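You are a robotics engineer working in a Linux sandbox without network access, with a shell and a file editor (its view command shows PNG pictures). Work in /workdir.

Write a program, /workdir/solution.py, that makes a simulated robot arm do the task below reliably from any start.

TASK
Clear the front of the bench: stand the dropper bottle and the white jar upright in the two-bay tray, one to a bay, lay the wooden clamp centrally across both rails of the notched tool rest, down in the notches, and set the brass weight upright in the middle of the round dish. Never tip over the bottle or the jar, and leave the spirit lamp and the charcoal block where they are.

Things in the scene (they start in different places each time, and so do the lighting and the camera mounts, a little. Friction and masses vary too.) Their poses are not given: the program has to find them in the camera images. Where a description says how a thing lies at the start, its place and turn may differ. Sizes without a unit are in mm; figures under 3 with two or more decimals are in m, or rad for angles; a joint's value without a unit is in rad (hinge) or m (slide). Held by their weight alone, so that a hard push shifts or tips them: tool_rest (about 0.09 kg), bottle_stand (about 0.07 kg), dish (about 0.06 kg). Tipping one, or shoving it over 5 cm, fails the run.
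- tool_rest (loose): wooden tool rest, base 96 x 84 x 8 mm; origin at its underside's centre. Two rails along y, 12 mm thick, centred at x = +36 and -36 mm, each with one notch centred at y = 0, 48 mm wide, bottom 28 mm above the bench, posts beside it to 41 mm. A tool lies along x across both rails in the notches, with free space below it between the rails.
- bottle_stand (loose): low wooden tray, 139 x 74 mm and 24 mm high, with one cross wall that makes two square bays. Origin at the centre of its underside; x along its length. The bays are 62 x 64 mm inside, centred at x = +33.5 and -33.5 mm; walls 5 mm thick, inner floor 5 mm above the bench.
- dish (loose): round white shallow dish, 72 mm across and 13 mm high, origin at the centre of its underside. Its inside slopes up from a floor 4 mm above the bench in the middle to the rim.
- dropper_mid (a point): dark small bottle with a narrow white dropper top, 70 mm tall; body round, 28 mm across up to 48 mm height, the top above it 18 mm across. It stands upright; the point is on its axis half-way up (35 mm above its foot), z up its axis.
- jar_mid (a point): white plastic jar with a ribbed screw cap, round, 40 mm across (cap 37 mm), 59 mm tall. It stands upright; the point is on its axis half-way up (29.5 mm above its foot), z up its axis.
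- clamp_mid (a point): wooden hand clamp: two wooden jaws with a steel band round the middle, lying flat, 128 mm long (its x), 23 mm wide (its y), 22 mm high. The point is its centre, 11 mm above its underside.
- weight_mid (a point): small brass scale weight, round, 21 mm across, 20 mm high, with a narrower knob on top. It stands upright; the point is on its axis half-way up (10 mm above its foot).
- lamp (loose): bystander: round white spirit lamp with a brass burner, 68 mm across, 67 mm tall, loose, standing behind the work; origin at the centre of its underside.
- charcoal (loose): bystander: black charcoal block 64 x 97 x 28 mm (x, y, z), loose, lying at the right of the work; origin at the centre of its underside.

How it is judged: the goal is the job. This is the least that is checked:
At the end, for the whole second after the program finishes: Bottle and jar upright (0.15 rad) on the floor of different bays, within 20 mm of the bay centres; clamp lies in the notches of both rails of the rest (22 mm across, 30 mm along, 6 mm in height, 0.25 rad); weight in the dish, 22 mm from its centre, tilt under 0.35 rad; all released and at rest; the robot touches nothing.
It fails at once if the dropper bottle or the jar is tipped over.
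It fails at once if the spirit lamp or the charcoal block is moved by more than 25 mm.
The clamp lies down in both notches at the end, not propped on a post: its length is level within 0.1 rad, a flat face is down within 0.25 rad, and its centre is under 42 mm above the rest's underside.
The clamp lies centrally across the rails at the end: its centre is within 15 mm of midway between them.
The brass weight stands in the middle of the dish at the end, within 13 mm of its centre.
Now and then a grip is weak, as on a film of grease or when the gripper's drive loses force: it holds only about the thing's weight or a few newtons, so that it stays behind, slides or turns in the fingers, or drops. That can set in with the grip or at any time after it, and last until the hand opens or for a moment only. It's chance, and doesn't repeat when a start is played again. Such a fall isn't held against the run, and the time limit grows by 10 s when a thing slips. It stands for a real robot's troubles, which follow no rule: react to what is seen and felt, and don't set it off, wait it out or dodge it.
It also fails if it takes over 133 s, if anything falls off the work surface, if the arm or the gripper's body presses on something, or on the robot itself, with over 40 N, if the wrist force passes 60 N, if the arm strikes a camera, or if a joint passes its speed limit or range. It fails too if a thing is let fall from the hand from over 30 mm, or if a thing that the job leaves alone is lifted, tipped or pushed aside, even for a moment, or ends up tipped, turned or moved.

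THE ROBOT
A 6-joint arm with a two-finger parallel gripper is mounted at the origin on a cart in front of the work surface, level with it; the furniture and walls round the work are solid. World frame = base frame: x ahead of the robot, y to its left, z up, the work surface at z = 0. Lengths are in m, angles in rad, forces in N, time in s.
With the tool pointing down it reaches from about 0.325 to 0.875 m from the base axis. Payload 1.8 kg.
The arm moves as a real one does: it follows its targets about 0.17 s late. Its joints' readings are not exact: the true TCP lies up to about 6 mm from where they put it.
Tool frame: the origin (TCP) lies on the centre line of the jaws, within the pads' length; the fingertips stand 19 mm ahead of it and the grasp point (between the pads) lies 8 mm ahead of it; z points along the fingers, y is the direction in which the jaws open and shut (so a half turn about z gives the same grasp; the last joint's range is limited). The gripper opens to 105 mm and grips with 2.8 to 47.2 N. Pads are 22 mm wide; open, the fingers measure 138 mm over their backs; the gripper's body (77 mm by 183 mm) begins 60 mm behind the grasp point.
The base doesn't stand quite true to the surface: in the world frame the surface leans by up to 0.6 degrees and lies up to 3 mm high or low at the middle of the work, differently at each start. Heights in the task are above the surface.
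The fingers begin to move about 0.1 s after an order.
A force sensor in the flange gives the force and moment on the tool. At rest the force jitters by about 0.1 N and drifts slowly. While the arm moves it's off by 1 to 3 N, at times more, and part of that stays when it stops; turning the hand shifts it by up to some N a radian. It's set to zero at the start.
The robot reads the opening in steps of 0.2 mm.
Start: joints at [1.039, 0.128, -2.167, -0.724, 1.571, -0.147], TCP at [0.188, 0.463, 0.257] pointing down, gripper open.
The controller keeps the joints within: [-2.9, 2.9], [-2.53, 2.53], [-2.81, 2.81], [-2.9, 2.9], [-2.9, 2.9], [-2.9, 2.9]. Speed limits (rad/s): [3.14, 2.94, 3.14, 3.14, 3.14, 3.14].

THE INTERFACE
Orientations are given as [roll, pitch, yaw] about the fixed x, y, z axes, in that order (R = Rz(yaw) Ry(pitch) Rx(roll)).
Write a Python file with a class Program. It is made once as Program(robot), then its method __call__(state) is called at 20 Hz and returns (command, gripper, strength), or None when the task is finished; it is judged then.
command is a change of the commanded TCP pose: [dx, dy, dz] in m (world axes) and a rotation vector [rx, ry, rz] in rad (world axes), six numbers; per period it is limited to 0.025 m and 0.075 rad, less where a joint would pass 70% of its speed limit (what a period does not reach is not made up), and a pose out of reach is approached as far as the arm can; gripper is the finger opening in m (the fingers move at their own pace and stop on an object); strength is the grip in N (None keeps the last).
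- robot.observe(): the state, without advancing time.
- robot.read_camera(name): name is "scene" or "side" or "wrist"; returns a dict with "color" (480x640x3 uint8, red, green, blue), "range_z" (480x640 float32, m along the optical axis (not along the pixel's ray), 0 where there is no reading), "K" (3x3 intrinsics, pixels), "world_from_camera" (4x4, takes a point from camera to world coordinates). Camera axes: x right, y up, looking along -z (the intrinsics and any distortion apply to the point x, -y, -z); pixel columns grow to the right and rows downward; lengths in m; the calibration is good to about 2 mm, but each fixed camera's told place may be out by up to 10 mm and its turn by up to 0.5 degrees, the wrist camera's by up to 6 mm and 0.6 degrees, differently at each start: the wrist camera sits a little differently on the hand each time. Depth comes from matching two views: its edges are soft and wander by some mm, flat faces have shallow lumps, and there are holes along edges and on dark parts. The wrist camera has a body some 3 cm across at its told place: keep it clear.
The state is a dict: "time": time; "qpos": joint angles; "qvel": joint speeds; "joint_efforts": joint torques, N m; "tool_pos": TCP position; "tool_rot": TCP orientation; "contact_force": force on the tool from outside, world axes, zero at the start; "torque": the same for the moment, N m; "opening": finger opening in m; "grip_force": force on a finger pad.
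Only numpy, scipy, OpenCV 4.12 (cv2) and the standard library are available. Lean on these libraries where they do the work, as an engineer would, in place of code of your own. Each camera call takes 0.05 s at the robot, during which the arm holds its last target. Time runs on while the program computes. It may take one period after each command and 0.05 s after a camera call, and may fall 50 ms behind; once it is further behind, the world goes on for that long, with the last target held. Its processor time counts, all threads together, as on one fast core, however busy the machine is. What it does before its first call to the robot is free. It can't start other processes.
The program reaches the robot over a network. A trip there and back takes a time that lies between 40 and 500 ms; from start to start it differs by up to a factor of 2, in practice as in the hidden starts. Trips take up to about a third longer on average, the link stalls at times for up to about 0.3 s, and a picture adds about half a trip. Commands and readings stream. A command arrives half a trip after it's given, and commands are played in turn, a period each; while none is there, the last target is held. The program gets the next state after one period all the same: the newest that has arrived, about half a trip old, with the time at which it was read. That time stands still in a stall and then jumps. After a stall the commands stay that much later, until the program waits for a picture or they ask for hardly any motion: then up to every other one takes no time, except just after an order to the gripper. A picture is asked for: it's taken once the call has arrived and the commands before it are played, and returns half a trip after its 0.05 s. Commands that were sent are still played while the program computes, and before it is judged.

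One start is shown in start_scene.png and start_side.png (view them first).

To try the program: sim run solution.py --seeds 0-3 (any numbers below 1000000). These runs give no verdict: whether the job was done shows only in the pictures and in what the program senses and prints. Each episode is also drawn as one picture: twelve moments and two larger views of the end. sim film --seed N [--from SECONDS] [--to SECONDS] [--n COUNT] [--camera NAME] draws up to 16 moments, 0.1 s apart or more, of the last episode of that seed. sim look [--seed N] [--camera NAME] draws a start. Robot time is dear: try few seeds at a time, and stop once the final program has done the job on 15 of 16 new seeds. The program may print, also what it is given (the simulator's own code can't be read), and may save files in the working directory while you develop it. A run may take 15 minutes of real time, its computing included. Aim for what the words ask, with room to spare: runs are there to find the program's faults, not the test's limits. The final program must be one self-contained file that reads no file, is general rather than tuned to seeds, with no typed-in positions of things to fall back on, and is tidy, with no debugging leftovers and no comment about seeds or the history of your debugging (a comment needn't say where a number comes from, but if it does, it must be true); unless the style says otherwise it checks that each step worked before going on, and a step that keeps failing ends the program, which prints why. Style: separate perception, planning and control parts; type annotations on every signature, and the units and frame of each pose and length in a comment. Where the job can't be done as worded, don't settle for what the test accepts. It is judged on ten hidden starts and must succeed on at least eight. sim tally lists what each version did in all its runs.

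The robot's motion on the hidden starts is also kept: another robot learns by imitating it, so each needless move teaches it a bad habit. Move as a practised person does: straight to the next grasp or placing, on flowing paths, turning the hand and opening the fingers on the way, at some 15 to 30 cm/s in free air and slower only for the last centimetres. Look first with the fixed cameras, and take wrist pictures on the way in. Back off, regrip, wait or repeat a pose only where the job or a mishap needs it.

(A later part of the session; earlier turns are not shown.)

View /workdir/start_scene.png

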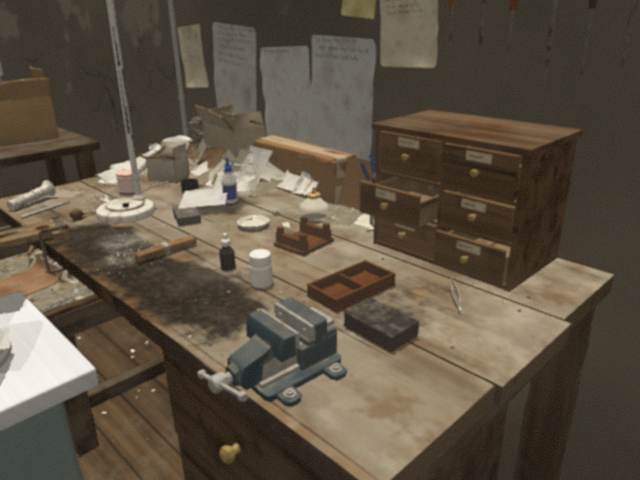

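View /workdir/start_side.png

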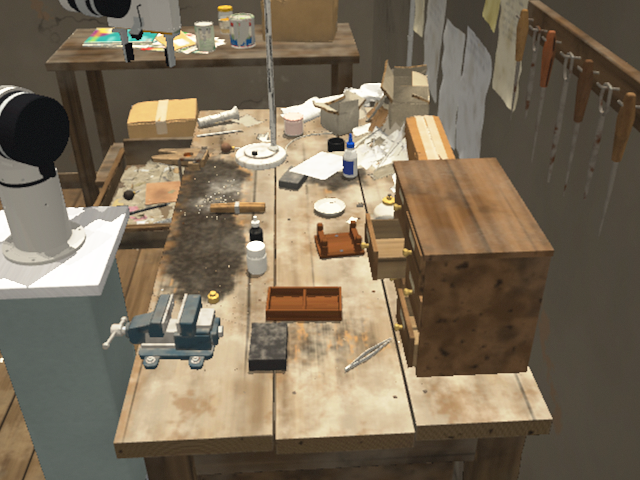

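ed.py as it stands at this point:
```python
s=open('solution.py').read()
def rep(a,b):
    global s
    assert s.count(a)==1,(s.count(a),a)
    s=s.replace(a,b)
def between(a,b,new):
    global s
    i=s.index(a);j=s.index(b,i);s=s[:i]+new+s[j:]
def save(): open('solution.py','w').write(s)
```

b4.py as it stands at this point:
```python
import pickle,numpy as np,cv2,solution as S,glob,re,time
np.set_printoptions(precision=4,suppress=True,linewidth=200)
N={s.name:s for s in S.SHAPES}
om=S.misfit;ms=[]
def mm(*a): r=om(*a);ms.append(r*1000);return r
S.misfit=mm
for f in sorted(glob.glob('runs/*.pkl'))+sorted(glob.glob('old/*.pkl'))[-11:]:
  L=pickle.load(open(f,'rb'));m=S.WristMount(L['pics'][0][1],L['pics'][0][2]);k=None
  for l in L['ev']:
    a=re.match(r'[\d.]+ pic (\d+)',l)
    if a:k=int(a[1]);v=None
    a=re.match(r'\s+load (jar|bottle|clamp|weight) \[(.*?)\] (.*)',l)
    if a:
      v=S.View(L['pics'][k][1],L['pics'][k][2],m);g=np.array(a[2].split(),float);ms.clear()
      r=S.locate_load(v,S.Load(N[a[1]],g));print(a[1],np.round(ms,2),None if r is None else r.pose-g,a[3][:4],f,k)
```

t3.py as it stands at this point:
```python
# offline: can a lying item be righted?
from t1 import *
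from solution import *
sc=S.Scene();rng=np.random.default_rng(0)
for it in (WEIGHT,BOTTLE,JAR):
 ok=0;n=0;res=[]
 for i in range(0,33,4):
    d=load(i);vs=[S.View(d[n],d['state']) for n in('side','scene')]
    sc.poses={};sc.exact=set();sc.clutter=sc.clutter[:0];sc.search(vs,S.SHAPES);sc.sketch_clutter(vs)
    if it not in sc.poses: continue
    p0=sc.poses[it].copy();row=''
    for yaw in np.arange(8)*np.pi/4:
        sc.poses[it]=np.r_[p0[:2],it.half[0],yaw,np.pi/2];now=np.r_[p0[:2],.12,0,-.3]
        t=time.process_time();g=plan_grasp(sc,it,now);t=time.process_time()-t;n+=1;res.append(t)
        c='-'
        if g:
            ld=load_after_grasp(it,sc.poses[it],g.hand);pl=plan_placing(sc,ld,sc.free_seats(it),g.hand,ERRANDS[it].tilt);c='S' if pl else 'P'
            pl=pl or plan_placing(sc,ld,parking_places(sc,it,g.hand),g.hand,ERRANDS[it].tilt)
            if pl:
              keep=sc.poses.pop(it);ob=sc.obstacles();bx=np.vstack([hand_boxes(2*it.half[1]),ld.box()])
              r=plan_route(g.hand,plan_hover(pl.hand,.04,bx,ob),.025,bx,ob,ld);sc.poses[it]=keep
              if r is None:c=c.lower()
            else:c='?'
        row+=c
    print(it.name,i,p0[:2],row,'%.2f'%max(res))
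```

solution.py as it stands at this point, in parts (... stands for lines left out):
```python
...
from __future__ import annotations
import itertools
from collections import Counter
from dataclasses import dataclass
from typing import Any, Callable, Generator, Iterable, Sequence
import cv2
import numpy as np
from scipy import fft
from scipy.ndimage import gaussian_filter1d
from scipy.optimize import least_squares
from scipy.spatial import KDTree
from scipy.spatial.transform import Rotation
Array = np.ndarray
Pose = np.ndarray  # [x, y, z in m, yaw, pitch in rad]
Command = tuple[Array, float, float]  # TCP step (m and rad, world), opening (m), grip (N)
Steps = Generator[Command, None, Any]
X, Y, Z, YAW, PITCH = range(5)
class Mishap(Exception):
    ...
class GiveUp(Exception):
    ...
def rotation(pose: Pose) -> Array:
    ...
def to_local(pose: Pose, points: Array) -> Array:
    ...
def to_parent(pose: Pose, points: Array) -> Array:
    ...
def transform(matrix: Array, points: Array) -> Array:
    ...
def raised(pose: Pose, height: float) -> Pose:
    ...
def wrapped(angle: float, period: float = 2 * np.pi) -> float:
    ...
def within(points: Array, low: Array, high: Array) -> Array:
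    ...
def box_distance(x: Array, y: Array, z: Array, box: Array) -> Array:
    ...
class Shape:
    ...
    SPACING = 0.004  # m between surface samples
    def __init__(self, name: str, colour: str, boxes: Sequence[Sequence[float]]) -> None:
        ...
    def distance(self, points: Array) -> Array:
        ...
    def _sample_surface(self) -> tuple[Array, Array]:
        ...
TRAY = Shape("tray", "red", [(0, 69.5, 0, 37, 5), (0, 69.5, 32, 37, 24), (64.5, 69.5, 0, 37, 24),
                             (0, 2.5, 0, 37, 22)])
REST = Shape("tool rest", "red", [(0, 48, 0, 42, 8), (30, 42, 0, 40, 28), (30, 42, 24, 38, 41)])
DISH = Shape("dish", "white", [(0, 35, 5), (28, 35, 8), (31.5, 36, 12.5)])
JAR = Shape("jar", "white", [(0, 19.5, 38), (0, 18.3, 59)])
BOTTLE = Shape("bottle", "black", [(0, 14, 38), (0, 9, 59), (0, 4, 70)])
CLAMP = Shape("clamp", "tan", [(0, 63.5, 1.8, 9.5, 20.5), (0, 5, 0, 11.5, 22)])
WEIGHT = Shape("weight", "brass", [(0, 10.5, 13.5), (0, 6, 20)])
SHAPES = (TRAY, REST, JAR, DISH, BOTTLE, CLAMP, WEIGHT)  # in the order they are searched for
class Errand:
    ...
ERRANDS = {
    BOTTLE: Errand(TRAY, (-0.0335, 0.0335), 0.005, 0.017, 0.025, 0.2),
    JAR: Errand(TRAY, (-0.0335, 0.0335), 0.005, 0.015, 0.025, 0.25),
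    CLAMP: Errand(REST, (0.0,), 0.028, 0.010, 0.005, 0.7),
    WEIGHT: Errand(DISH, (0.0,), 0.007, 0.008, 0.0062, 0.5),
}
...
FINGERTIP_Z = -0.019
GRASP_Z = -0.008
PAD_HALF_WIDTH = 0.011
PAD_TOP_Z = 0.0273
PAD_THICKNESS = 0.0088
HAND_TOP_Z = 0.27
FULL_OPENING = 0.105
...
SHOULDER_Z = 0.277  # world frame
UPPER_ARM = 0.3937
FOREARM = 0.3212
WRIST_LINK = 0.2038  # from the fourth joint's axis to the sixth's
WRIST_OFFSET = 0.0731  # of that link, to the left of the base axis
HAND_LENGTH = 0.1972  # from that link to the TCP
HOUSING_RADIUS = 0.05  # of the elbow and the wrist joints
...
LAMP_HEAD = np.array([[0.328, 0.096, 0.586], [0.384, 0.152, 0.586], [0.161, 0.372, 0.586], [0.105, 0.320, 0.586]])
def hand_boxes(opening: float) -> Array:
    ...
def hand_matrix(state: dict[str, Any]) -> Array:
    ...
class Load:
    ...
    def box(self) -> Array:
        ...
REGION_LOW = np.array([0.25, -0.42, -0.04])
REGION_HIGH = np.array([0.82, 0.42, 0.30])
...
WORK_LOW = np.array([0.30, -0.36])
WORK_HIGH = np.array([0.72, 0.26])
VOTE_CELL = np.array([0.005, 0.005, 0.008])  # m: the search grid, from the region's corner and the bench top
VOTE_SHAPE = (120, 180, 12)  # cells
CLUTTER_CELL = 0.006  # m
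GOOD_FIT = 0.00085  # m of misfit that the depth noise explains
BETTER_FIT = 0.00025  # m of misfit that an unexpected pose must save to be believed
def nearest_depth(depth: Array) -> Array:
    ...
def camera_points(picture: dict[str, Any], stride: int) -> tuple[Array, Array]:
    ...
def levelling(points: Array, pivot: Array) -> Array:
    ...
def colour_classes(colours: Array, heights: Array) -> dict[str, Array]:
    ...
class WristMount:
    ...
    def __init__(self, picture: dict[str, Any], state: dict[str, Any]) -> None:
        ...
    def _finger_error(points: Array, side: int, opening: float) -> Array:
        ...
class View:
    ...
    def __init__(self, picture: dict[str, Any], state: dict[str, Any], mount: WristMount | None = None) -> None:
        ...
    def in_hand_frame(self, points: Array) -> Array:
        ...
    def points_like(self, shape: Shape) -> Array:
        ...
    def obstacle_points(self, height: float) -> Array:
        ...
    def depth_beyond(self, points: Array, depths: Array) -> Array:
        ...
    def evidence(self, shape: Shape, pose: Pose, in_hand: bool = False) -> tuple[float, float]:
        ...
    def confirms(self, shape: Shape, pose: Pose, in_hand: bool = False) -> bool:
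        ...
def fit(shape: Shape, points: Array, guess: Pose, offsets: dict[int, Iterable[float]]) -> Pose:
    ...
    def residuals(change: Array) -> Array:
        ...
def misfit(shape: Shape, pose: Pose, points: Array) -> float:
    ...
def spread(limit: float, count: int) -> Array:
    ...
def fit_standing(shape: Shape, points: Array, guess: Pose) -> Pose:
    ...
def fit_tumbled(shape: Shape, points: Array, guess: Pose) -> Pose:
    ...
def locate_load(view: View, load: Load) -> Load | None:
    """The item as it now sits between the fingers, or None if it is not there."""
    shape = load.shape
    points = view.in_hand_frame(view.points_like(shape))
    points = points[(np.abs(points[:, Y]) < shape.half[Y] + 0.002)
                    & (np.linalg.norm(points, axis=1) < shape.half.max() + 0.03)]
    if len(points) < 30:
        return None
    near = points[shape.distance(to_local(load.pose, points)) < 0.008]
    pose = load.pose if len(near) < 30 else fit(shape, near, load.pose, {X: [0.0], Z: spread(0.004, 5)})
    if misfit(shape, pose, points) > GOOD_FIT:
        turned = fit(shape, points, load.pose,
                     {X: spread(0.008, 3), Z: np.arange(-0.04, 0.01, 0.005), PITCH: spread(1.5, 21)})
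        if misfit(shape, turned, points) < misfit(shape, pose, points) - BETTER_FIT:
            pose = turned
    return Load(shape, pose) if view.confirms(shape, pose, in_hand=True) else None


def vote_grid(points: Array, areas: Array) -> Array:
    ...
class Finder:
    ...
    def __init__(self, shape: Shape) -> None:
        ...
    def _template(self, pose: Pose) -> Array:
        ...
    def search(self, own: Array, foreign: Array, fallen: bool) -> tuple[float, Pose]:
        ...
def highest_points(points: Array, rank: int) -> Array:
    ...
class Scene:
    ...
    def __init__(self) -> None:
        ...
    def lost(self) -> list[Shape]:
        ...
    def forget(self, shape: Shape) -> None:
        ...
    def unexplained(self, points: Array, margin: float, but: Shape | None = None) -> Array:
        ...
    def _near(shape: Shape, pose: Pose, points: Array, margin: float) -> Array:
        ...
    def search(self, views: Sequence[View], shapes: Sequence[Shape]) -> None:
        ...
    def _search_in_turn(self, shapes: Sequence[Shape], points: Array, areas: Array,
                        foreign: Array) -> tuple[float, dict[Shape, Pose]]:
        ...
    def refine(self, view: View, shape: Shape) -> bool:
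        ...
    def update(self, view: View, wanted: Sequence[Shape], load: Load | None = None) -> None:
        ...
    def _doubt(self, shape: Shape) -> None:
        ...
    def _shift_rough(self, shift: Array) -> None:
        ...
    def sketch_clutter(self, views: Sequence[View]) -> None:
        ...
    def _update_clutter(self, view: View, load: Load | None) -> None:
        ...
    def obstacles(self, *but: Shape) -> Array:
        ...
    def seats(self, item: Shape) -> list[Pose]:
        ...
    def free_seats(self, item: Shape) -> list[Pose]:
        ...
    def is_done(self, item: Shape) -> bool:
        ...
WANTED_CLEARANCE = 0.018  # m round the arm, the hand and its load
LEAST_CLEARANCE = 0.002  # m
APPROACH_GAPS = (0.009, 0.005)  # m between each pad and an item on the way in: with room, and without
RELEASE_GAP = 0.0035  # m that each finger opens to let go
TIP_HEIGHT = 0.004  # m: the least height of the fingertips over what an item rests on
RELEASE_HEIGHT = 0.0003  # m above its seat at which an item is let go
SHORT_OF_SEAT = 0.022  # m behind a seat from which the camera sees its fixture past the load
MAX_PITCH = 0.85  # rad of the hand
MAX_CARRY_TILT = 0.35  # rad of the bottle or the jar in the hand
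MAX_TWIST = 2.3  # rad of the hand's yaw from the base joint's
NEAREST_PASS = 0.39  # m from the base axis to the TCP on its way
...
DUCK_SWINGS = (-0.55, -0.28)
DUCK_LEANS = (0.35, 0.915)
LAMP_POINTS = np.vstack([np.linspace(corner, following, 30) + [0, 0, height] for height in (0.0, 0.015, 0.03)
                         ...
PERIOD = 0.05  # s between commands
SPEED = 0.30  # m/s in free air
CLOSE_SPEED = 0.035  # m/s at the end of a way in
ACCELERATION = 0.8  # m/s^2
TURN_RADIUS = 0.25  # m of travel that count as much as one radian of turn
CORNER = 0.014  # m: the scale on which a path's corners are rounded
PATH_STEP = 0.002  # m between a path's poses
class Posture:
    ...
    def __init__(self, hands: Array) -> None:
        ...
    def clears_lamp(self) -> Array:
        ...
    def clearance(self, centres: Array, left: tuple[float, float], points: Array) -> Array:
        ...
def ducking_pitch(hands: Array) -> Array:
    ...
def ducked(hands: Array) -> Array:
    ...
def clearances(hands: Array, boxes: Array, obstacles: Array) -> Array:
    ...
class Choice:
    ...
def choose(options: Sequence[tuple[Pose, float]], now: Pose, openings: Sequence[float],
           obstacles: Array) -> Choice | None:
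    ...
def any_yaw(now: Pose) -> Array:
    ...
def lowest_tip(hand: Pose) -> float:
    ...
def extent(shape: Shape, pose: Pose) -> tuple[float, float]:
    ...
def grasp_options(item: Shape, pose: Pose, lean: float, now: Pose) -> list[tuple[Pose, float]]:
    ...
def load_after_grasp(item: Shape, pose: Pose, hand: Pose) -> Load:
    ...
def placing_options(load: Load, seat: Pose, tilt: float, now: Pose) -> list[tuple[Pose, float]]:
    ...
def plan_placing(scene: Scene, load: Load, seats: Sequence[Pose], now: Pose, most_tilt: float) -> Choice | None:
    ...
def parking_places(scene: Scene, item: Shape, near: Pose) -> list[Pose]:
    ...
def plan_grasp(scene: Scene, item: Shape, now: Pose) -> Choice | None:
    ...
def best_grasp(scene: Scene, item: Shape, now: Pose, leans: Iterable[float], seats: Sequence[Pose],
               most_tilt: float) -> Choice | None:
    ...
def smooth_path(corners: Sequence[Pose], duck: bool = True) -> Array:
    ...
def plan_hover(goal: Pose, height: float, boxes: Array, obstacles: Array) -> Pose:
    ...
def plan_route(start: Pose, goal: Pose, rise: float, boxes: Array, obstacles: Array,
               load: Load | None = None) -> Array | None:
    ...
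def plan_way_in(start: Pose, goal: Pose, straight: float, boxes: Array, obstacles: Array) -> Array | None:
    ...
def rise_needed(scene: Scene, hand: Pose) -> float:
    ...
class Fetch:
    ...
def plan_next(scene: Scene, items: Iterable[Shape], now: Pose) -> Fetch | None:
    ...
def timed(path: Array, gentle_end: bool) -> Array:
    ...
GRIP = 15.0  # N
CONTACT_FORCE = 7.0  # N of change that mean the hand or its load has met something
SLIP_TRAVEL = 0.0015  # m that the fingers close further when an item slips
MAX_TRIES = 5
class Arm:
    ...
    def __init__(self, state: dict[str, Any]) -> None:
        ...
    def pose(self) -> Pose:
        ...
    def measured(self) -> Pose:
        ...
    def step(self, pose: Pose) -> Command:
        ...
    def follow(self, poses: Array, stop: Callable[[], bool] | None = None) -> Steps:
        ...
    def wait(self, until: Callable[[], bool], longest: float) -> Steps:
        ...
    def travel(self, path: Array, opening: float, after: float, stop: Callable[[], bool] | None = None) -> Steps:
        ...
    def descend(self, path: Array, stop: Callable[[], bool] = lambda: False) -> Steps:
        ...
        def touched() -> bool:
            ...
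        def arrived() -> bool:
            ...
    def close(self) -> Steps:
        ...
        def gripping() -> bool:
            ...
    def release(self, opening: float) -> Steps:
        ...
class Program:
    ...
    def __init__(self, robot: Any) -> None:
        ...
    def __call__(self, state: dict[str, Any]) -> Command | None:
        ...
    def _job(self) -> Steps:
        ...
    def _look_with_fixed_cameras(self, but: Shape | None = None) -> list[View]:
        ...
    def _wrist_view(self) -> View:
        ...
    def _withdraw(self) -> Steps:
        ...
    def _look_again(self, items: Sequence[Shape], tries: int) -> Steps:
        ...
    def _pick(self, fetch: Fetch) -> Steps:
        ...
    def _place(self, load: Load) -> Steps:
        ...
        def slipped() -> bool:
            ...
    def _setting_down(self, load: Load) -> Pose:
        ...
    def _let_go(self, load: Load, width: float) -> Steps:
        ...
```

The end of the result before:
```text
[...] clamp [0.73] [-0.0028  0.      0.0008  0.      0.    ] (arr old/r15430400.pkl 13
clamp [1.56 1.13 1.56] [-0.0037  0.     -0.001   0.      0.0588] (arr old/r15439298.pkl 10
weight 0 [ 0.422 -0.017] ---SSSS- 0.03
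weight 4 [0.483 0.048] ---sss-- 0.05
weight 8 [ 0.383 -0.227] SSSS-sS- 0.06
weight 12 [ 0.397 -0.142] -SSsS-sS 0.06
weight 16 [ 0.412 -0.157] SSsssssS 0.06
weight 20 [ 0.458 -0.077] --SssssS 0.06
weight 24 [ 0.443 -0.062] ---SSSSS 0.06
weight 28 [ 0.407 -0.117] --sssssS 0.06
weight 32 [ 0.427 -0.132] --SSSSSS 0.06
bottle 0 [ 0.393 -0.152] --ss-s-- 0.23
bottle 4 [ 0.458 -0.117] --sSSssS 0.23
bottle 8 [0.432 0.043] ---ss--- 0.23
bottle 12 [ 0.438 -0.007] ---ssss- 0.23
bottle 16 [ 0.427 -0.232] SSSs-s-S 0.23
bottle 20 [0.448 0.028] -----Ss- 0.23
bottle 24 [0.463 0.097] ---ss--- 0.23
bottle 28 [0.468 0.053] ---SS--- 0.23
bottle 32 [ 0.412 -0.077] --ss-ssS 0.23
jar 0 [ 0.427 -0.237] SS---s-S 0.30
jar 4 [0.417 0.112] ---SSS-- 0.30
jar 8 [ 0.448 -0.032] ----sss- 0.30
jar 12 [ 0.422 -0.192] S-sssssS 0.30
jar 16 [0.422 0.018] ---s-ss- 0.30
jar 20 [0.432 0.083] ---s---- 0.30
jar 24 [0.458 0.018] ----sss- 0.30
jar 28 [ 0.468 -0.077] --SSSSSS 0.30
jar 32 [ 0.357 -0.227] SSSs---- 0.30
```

```bash
cd /workdir; export OMP_NUM_THREADS=1 OPENBLAS_NUM_THREADS=1; cat > p18.py <<'E'
from ed import *
between('''    pose = load.pose if len(near) < 30''','''        turned = fit(shape, points, load.pose,''','''    pose = load.pose if len(near) < 30 else fit(shape, near, load.pose, {X: [0.0], Z: spread(0.004, 5)})
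    if len(near) < 30 or misfit(shape, pose, near) > GOOD_FIT or view.evidence(shape, pose, in_hand=True)[1] > 0.05:
''')
save()
E
python3 p18.py;python3 b4.py | sort | grep -E "15439298"
sed -i 's/              if r is None:c=c.lower()/              if r is None:\n                c=c.lower();hv=plan_hover(pl.hand,.04,bx,ob);pa=smooth_path([g.hand,raised(g.hand,.04),raised(hv,.01),hv]);a=Posture(pa);print("   ",g.hand,pl.hand,hv,"ld %.2f poss %.2f lamp %.2f clr %.3f maxp %.2f wz %.3f out %.3f tilt %.2f"%(ld.pose[4],a.possible.mean(),a.clears_lamp().mean(),clearances(pa[15::5],bx,ob).min(),abs(pa[:,4]).max(),a.wrist[:,1].min(),a.wrist[:,0].min(),abs(pa[:,4]+ld.pose[4]).max()))/' t3.py; python3 t3.py | head -70
```

```text
bottle [0.67] [-0.001   0.      0.0001  0.      0.    ] (arr old/r15439298.pkl 4
clamp [1.17 1.13 1.56] [-0.0037  0.     -0.001   0.      0.0588] (arr old/r15439298.pkl 10
jar [0.51] [-0.001   0.      0.0007  0.      0.    ] (arr old/r15439298.pkl 13
weight [0.51] [-0.0014  0.      0.0007  0.      0.    ] (arr old/r15439298.pkl 7
weight 0 [ 0.422 -0.017] ---SSSS- 0.04
    [ 0.479  0.051  0.026 -0.785 -0.471] [ 0.624  0.03   0.032 -1.833  0.814] [ 0.624  0.03   0.072 -1.833  0.814] ld -1.10 poss 1.00 lamp 0.58 clr 0.033 maxp 0.81 wz 0.139 out 0.231 tilt 1.84
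    [ 0.478  0.048  0.025  0.    -0.271] [0.627 0.054 0.033 1.571 0.8  ] [ 0.627  0.054  0.073  1.571 -0.4  ] ld -1.30 poss 0.87 lamp 0.93 clr 0.023 maxp 0.96 wz 0.161 out 0.225 tilt 2.26
    [ 0.477  0.042  0.025  0.785 -0.771] [0.627 0.057 0.032 1.571 0.8  ] [ 0.627  0.057  0.072  1.571 -0.4  ] ld -0.80 poss 0.73 lamp 0.94 clr 0.007 maxp 1.09 wz 0.088 out 0.189 tilt 1.89
weight 4 [0.483 0.048] ---sss-- 0.05
    [ 0.379 -0.231  0.026  0.785 -0.371] [ 0.633 -0.03   0.032  1.571  0.843] [ 0.633 -0.03   0.072  1.571  0.843] ld -1.20 poss 1.00 lamp 0.94 clr -0.002 maxp 0.84 wz 0.217 out 0.223 tilt 1.62
weight 8 [ 0.383 -0.227] SSSS-sS- 0.06
    [ 0.393 -0.138  0.026 -0.785 -0.571] [ 0.646 -0.029  0.032  0.262  0.786] [ 0.646 -0.029  0.072  0.262  0.786] ld -1.00 poss 1.00 lamp 0.86 clr 0.016 maxp 0.79 wz 0.087 out 0.141 tilt 1.57
    [ 0.397 -0.147  0.026 -1.571  0.371] [ 0.629 -0.02   0.032 -1.309 -0.843] [ 0.629 -0.02   0.072 -1.309 -0.843] ld 1.20 poss 1.00 lamp 0.93 clr 0.014 maxp 0.84 wz 0.163 out 0.246 tilt 1.57
weight 12 [ 0.397 -0.142] -SSsS-sS 0.06
    [ 0.412 -0.15   0.025 -1.571 -0.771] [0.633 0.022 0.032 1.571 0.8  ] [ 0.633  0.022  0.072  1.571 -0.4  ] ld -0.80 poss 1.00 lamp 0.97 clr 0.003 maxp 0.77 wz 0.108 out 0.201 tilt 1.57
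    [ 0.408 -0.153  0.026 -0.785 -0.571] [0.633 0.021 0.032 1.571 0.786] [ 0.633  0.021  0.072  1.571 -0.414] ld -1.00 poss 1.00 lamp 0.98 clr 0.004 maxp 0.79 wz 0.087 out 0.159 tilt 1.79
    [ 0.406 -0.157  0.026  0.    -0.671] [0.633 0.022 0.032 1.571 0.829] [ 0.633  0.022  0.072  1.571 -0.371] ld -0.90 poss 1.00 lamp 0.97 clr -0.001 maxp 0.82 wz 0.077 out 0.140 tilt 1.72
    [ 0.407 -0.163  0.025  0.785 -0.771] [0.633 0.022 0.032 1.571 0.8  ] [ 0.633  0.022  0.072  1.571 -0.4  ] ld -0.80 poss 0.98 lamp 0.98 clr -0.003 maxp 0.85 wz 0.185 out 0.195 tilt 1.65
    [ 0.412 -0.162  0.026  1.571 -0.371] [0.633 0.02  0.032 1.571 0.843] [ 0.633  0.02   0.072  1.571 -0.357] ld -1.20 poss 0.95 lamp 0.97 clr -0.004 maxp 0.87 wz 0.258 out 0.270 tilt 2.07
weight 16 [ 0.412 -0.157] SSsssssS 0.06
    [ 0.454 -0.074  0.026 -0.785 -0.371] [ 0.609  0.105  0.032 -1.833  0.843] [ 0.609  0.105  0.072 -1.833  0.843] ld -1.20 poss 1.00 lamp 0.57 clr 0.017 maxp 0.84 wz 0.145 out 0.204 tilt 1.94
    [ 0.451 -0.077  0.026  0.    -0.571] [0.625 0.124 0.032 0.524 0.786] [0.625 0.124 0.072 0.524 0.786] ld -1.00 poss 1.00 lamp 0.85 clr 0.017 maxp 0.79 wz 0.089 out 0.170 tilt 1.57
    [ 0.452 -0.083  0.025  0.785 -0.771] [0.609 0.132 0.032 1.833 0.8  ] [ 0.609  0.132  0.072  1.833 -0.4  ] ld -0.80 poss 0.63 lamp 0.90 clr -0.009 maxp 1.43 wz 0.141 out 0.189 tilt 2.23
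    [ 0.458 -0.085  0.025  1.571 -0.771] [0.609 0.132 0.032 1.833 0.8  ] [ 0.609  0.132  0.072  1.833 -0.4  ] ld -0.80 poss 0.47 lamp 0.90 clr -0.020 maxp 1.38 wz 0.265 out 0.323 tilt 2.18
weight 20 [ 0.458 -0.077] --SssssS 0.06
weight 24 [ 0.443 -0.062] ---SSSSS 0.06
    [ 0.407 -0.113  0.026 -1.571 -0.371] [ 0.6    0.092  0.032 -0.     0.843] [ 0.6    0.092  0.072 -0.     0.843] ld -1.20 poss 1.00 lamp 0.85 clr -0.010 maxp 0.84 wz 0.188 out 0.200 tilt 1.64
    [ 0.403 -0.113  0.026 -0.785 -0.571] [ 0.601  0.092  0.032 -0.     0.786] [ 0.601  0.092  0.072 -0.     0.786] ld -1.00 poss 1.00 lamp 0.88 clr -0.010 maxp 0.79 wz 0.090 out 0.145 tilt 1.57
    [ 0.401 -0.117  0.026  0.    -0.571] [0.601 0.092 0.032 0.    0.786] [0.601 0.092 0.072 0.    0.786] ld -1.00 poss 1.00 lamp 0.88 clr -0.010 maxp 0.79 wz 0.097 out 0.128 tilt 1.57
    [ 0.402 -0.123  0.025  0.785 -0.771] [0.6   0.1   0.032 0.524 0.8  ] [0.6   0.1   0.072 0.524 0.8  ] ld -0.80 poss 1.00 lamp 0.90 clr -0.010 maxp 0.80 wz 0.174 out 0.165 tilt 1.57
    [ 0.407 -0.125  0.025  1.571 -0.771] [0.6   0.1   0.032 0.524 0.8  ] [0.6   0.1   0.072 0.524 0.8  ] ld -0.80 poss 1.00 lamp 0.90 clr -0.010 maxp 0.80 wz 0.196 out 0.250 tilt 1.57
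weight 28 [ 0.407 -0.117] --sssssS 0.06
weight 32 [ 0.427 -0.132] --SSSSSS 0.07
    [ 0.393 -0.141  0.025 -1.571 -0.771] [ 0.612  0.119  0.051 -0.262  0.8  ] [ 0.612  0.119  0.091 -0.262  0.8  ] ld -0.80 poss 1.00 lamp 0.89 clr 0.011 maxp 0.80 wz 0.129 out 0.185 tilt 1.57
    [ 0.386 -0.146  0.026 -0.785 -0.571] [ 0.61   0.119  0.055 -0.262  0.8  ] [ 0.61   0.119  0.095 -0.262  0.8  ] ld -1.00 poss 1.00 lamp 0.90 clr 0.015 maxp 0.80 wz 0.086 out 0.136 tilt 1.57
    [ 0.385 -0.16   0.025  0.785 -0.771] [ 0.612  0.119  0.051 -0.262  0.8  ] [ 0.612  0.119  0.091 -0.262  0.8  ] ld -0.80 poss 1.00 lamp 0.90 clr 0.011 maxp 0.80 wz 0.193 out 0.168 tilt 1.57
bottle 0 [ 0.393 -0.152] --ss-s-- 0.23
    [ 0.458 -0.106  0.025  1.571  0.771] [ 0.641 -0.088  0.051  0.524 -0.8  ] [ 0.641 -0.088  0.091  0.524 -0.8  ] ld 0.80 poss 1.00 lamp 0.95 clr 0.005 maxp 0.80 wz 0.125 out 0.250 tilt 1.57
    [ 0.45  -0.125  0.025  0.785 -0.771] [ 0.659 -0.074  0.051  0.785  0.8  ] [ 0.659 -0.074  0.091  0.785  0.8  ] ld -0.80 poss 1.00 lamp 0.93 clr 0.006 maxp 0.80 wz 0.158 out 0.207 tilt 1.57
    [ 0.458 -0.129  0.025  1.571 -0.771] [ 0.659 -0.074  0.051  0.785  0.8  ] [ 0.659 -0.074  0.091  0.785  0.8  ] ld -0.80 poss 1.00 lamp 0.92 clr 0.003 maxp 0.80 wz 0.260 out 0.316 tilt 1.57
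bottle 4 [ 0.458 -0.117] --sSSssS 0.23
    [ 0.425  0.05   0.025 -0.785 -0.771] [ 0.666  0.072  0.051 -1.047  0.8  ] [ 0.666  0.072  0.091 -1.047 -0.4  ] ld -0.80 poss 1.00 lamp 0.95 clr 0.003 maxp 0.77 wz 0.073 out 0.171 tilt 1.57
    [ 0.423  0.043  0.026  0.    -0.571] [0.663 0.091 0.055 1.309 0.8  ] [ 0.663  0.091  0.095  1.309 -0.4  ] ld -1.00 poss 1.00 lamp 0.92 clr 0.010 maxp 0.78 wz 0.082 out 0.139 tilt 1.78
bottle 8 [0.432 0.043] ---ss--- 0.23
    [ 0.43  -0.     0.026 -0.785 -0.671] [ 0.666  0.108  0.052 -1.047  0.833] [ 0.666  0.108  0.092 -1.047 -0.367] ld -0.90 poss 1.00 lamp 0.94 clr 0.004 maxp 0.67 wz 0.084 out 0.167 tilt 1.57
    [ 0.428 -0.007  0.026  0.    -0.571] [ 0.668  0.111  0.055 -0.785  0.8  ] [ 0.668  0.111  0.095 -0.785  0.8  ] ld -1.00 poss 1.00 lamp 0.85 clr 0.008 maxp 0.80 wz 0.084 out 0.140 tilt 1.57
    [ 0.43  -0.015  0.025  0.785 -0.771] [0.658 0.129 0.051 1.833 0.8  ] [0.658 0.129 0.091 1.833 0.8  ] ld -0.80 poss 0.88 lamp 0.65 clr 0.003 maxp 0.91 wz 0.119 out 0.145 tilt 1.71
    [ 0.438 -0.019  0.025  1.571 -0.771] [0.658 0.129 0.051 1.833 0.8  ] [0.658 0.129 0.091 1.833 0.8  ] ld -0.80 poss 0.63 lamp 0.63 clr 0.007 maxp 1.15 wz 0.236 out 0.270 tilt 1.95
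bottle 12 [ 0.438 -0.007] ---ssss- 0.23
    [ 0.421 -0.226  0.026 -0.785 -0.571] [ 0.648 -0.089  0.055  1.833  0.8  ] [ 0.648 -0.089  0.095  1.833  0.8  ] ld -1.00 poss 1.00 lamp 0.94 clr -0.001 maxp 0.80 wz 0.083 out 0.197 tilt 1.57
    [ 0.421 -0.239  0.026  0.785 -0.571] [ 0.648 -0.089  0.055  1.833  0.8  ] [ 0.648 -0.089  0.095  1.833  0.8  ] ld -1.00 poss 1.00 lamp 0.94 clr 0.004 maxp 0.80 wz 0.172 out 0.258 tilt 1.57
bottle 16 [ 0.427 -0.232] SSSs-s-S 0.23
    [ 0.448  0.016  0.025 -1.571  0.771] [ 0.61  -0.052  0.051 -1.047 -0.8  ] [ 0.61  -0.052  0.091 -1.047 -0.8  ] ld 0.80 poss 0.93 lamp 0.68 clr -0.001 maxp 0.86 wz 0.135 out 0.239 tilt 1.57
bottle 20 [0.448 0.028] -----Ss- 0.23
    [ 0.455  0.105  0.025 -0.785 -0.771] [ 0.669 -0.021  0.051  1.309  0.8  ] [ 0.669 -0.021  0.131  1.309 -0.4  ] ld -0.80 poss 1.00 lamp 0.99 clr 0.010 maxp 0.77 wz 0.088 out 0.217 tilt 1.57
    [ 0.453  0.097  0.026  0.    -0.571] [ 0.666 -0.023  0.055  1.571  0.8  ] [ 0.666 -0.023  0.095  1.571 -0.4  ] ld -1.00 poss 1.00 lamp 0.99 clr -0.014 maxp 0.76 wz 0.082 out 0.181 tilt 1.76
bottle 24 [0.463 0.097] ---ss--- 0.23
bottle 28 [0.468 0.053] ---SS--- 0.23
    [ 0.412 -0.066  0.025  1.571  0.771] [ 0.673  0.019  0.051  0.785 -0.8  ] [ 0.673  0.019  0.091  0.785 -0.8  ] ld 0.80 poss 1.00 lamp 0.96 clr 0.005 maxp 0.80 wz 0.136 out 0.206 tilt 1.57
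    [ 0.405 -0.07   0.026 -0.785 -0.671] [0.684 0.038 0.052 1.309 0.833] [ 0.684  0.038  0.092  1.309 -0.367] ld -0.90 poss 1.00 lamp 0.95 clr 0.010 maxp 0.78 wz 0.069 out 0.140 tilt 1.68
    [ 0.405 -0.085  0.025  0.785 -0.771] [0.681 0.039 0.051 1.571 0.8  ] [ 0.681  0.039  0.091  1.571 -0.4  ] ld -0.80 poss 0.81 lamp 0.96 clr -0.028 maxp 1.02 wz 0.158 out 0.146 tilt 1.82
    [ 0.412 -0.089  0.025  1.571 -0.771] [0.681 0.039 0.051 1.571 0.8  ] [ 0.681  0.039  0.091  1.571 -0.4  ] ld -0.80 poss 0.70 lamp 0.96 clr -0.033 maxp 1.04 wz 0.271 out 0.289 tilt 1.84
bottle 32 [ 0.412 -0.077] --ss-ssS 0.23
    [ 0.42  -0.245  0.026  0.785 -0.571] [0.605 0.124 0.05  0.524 0.813] [0.605 0.124 0.09  0.524 0.813] ld -1.00 poss 1.00 lamp 0.88 clr 0.017 maxp 0.81 wz 0.196 out 0.251 tilt 1.57
jar 0 [ 0.427 -0.237] SS---s-S 0.30
jar 4 [0.417 0.112] ---SSS-- 0.30
    [ 0.437 -0.032  0.026  0.    -0.571] [ 0.663  0.078  0.05  -1.047  0.813] [ 0.663  0.078  0.09  -1.047 -0.387] ld -1.00 poss 1.00 lamp 0.95 clr 0.009 maxp 0.57 wz 0.086 out 0.150 tilt 1.57
    [ 0.439 -0.041  0.025  0.785 -0.771] [0.662 0.088 0.049 1.309 0.8  ] [ 0.662  0.088  0.089  1.309 -0.4  ] ld -0.80 poss 0.94 lamp 0.93 clr 0.005 maxp 0.86 wz 0.128 out 0.162 tilt 1.66
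    [ 0.448 -0.044  0.025  1.571 -0.771] [0.662 0.088 0.049 1.309 0.8  ] [ 0.662  0.088  0.089  1.309 -0.4  ] ld -0.80 poss 0.57 lamp 0.93 clr 0.005 maxp 1.05 wz 0.211 out 0.294 tilt 1.85
jar 8 [ 0.448 -0.032] ----sss- 0.30
    [ 0.422 -0.181  0.025 -1.571 -0.771] [ 0.664  0.113  0.049 -1.047  0.8  ] [ 0.664  0.113  0.089 -1.047 -0.4  ] ld -0.80 poss 1.00 lamp 0.97 clr 0.017 maxp 0.77 wz 0.115 out 0.221 tilt 1.57
    [ 0.415 -0.185  0.026 -0.785 -0.571] [ 0.663  0.114  0.05  -1.047  0.813] [ 0.663  0.114  0.09  -1.047 -0.387] ld -1.00 poss 1.00 lamp 0.96 clr 0.019 maxp 0.60 wz 0.085 out 0.176 tilt 1.60
    [ 0.412 -0.192  0.026  0.    -0.571] [ 0.663  0.114  0.05  -1.047  0.813] [ 0.663  0.114  0.09  -1.047 -0.387] ld -1.00 poss 1.00 lamp 0.96 clr 0.019 maxp 0.57 wz 0.107 out 0.169 tilt 1.57
    [ 0.415 -0.2    0.026  0.785 -0.671] [0.659 0.124 0.049 1.833 0.838] [0.659 0.124 0.089 1.833 0.838] ld -0.90 poss 1.00 lamp 0.74 clr 0.013 maxp 0.84 wz 0.197 out 0.227 tilt 1.64
```

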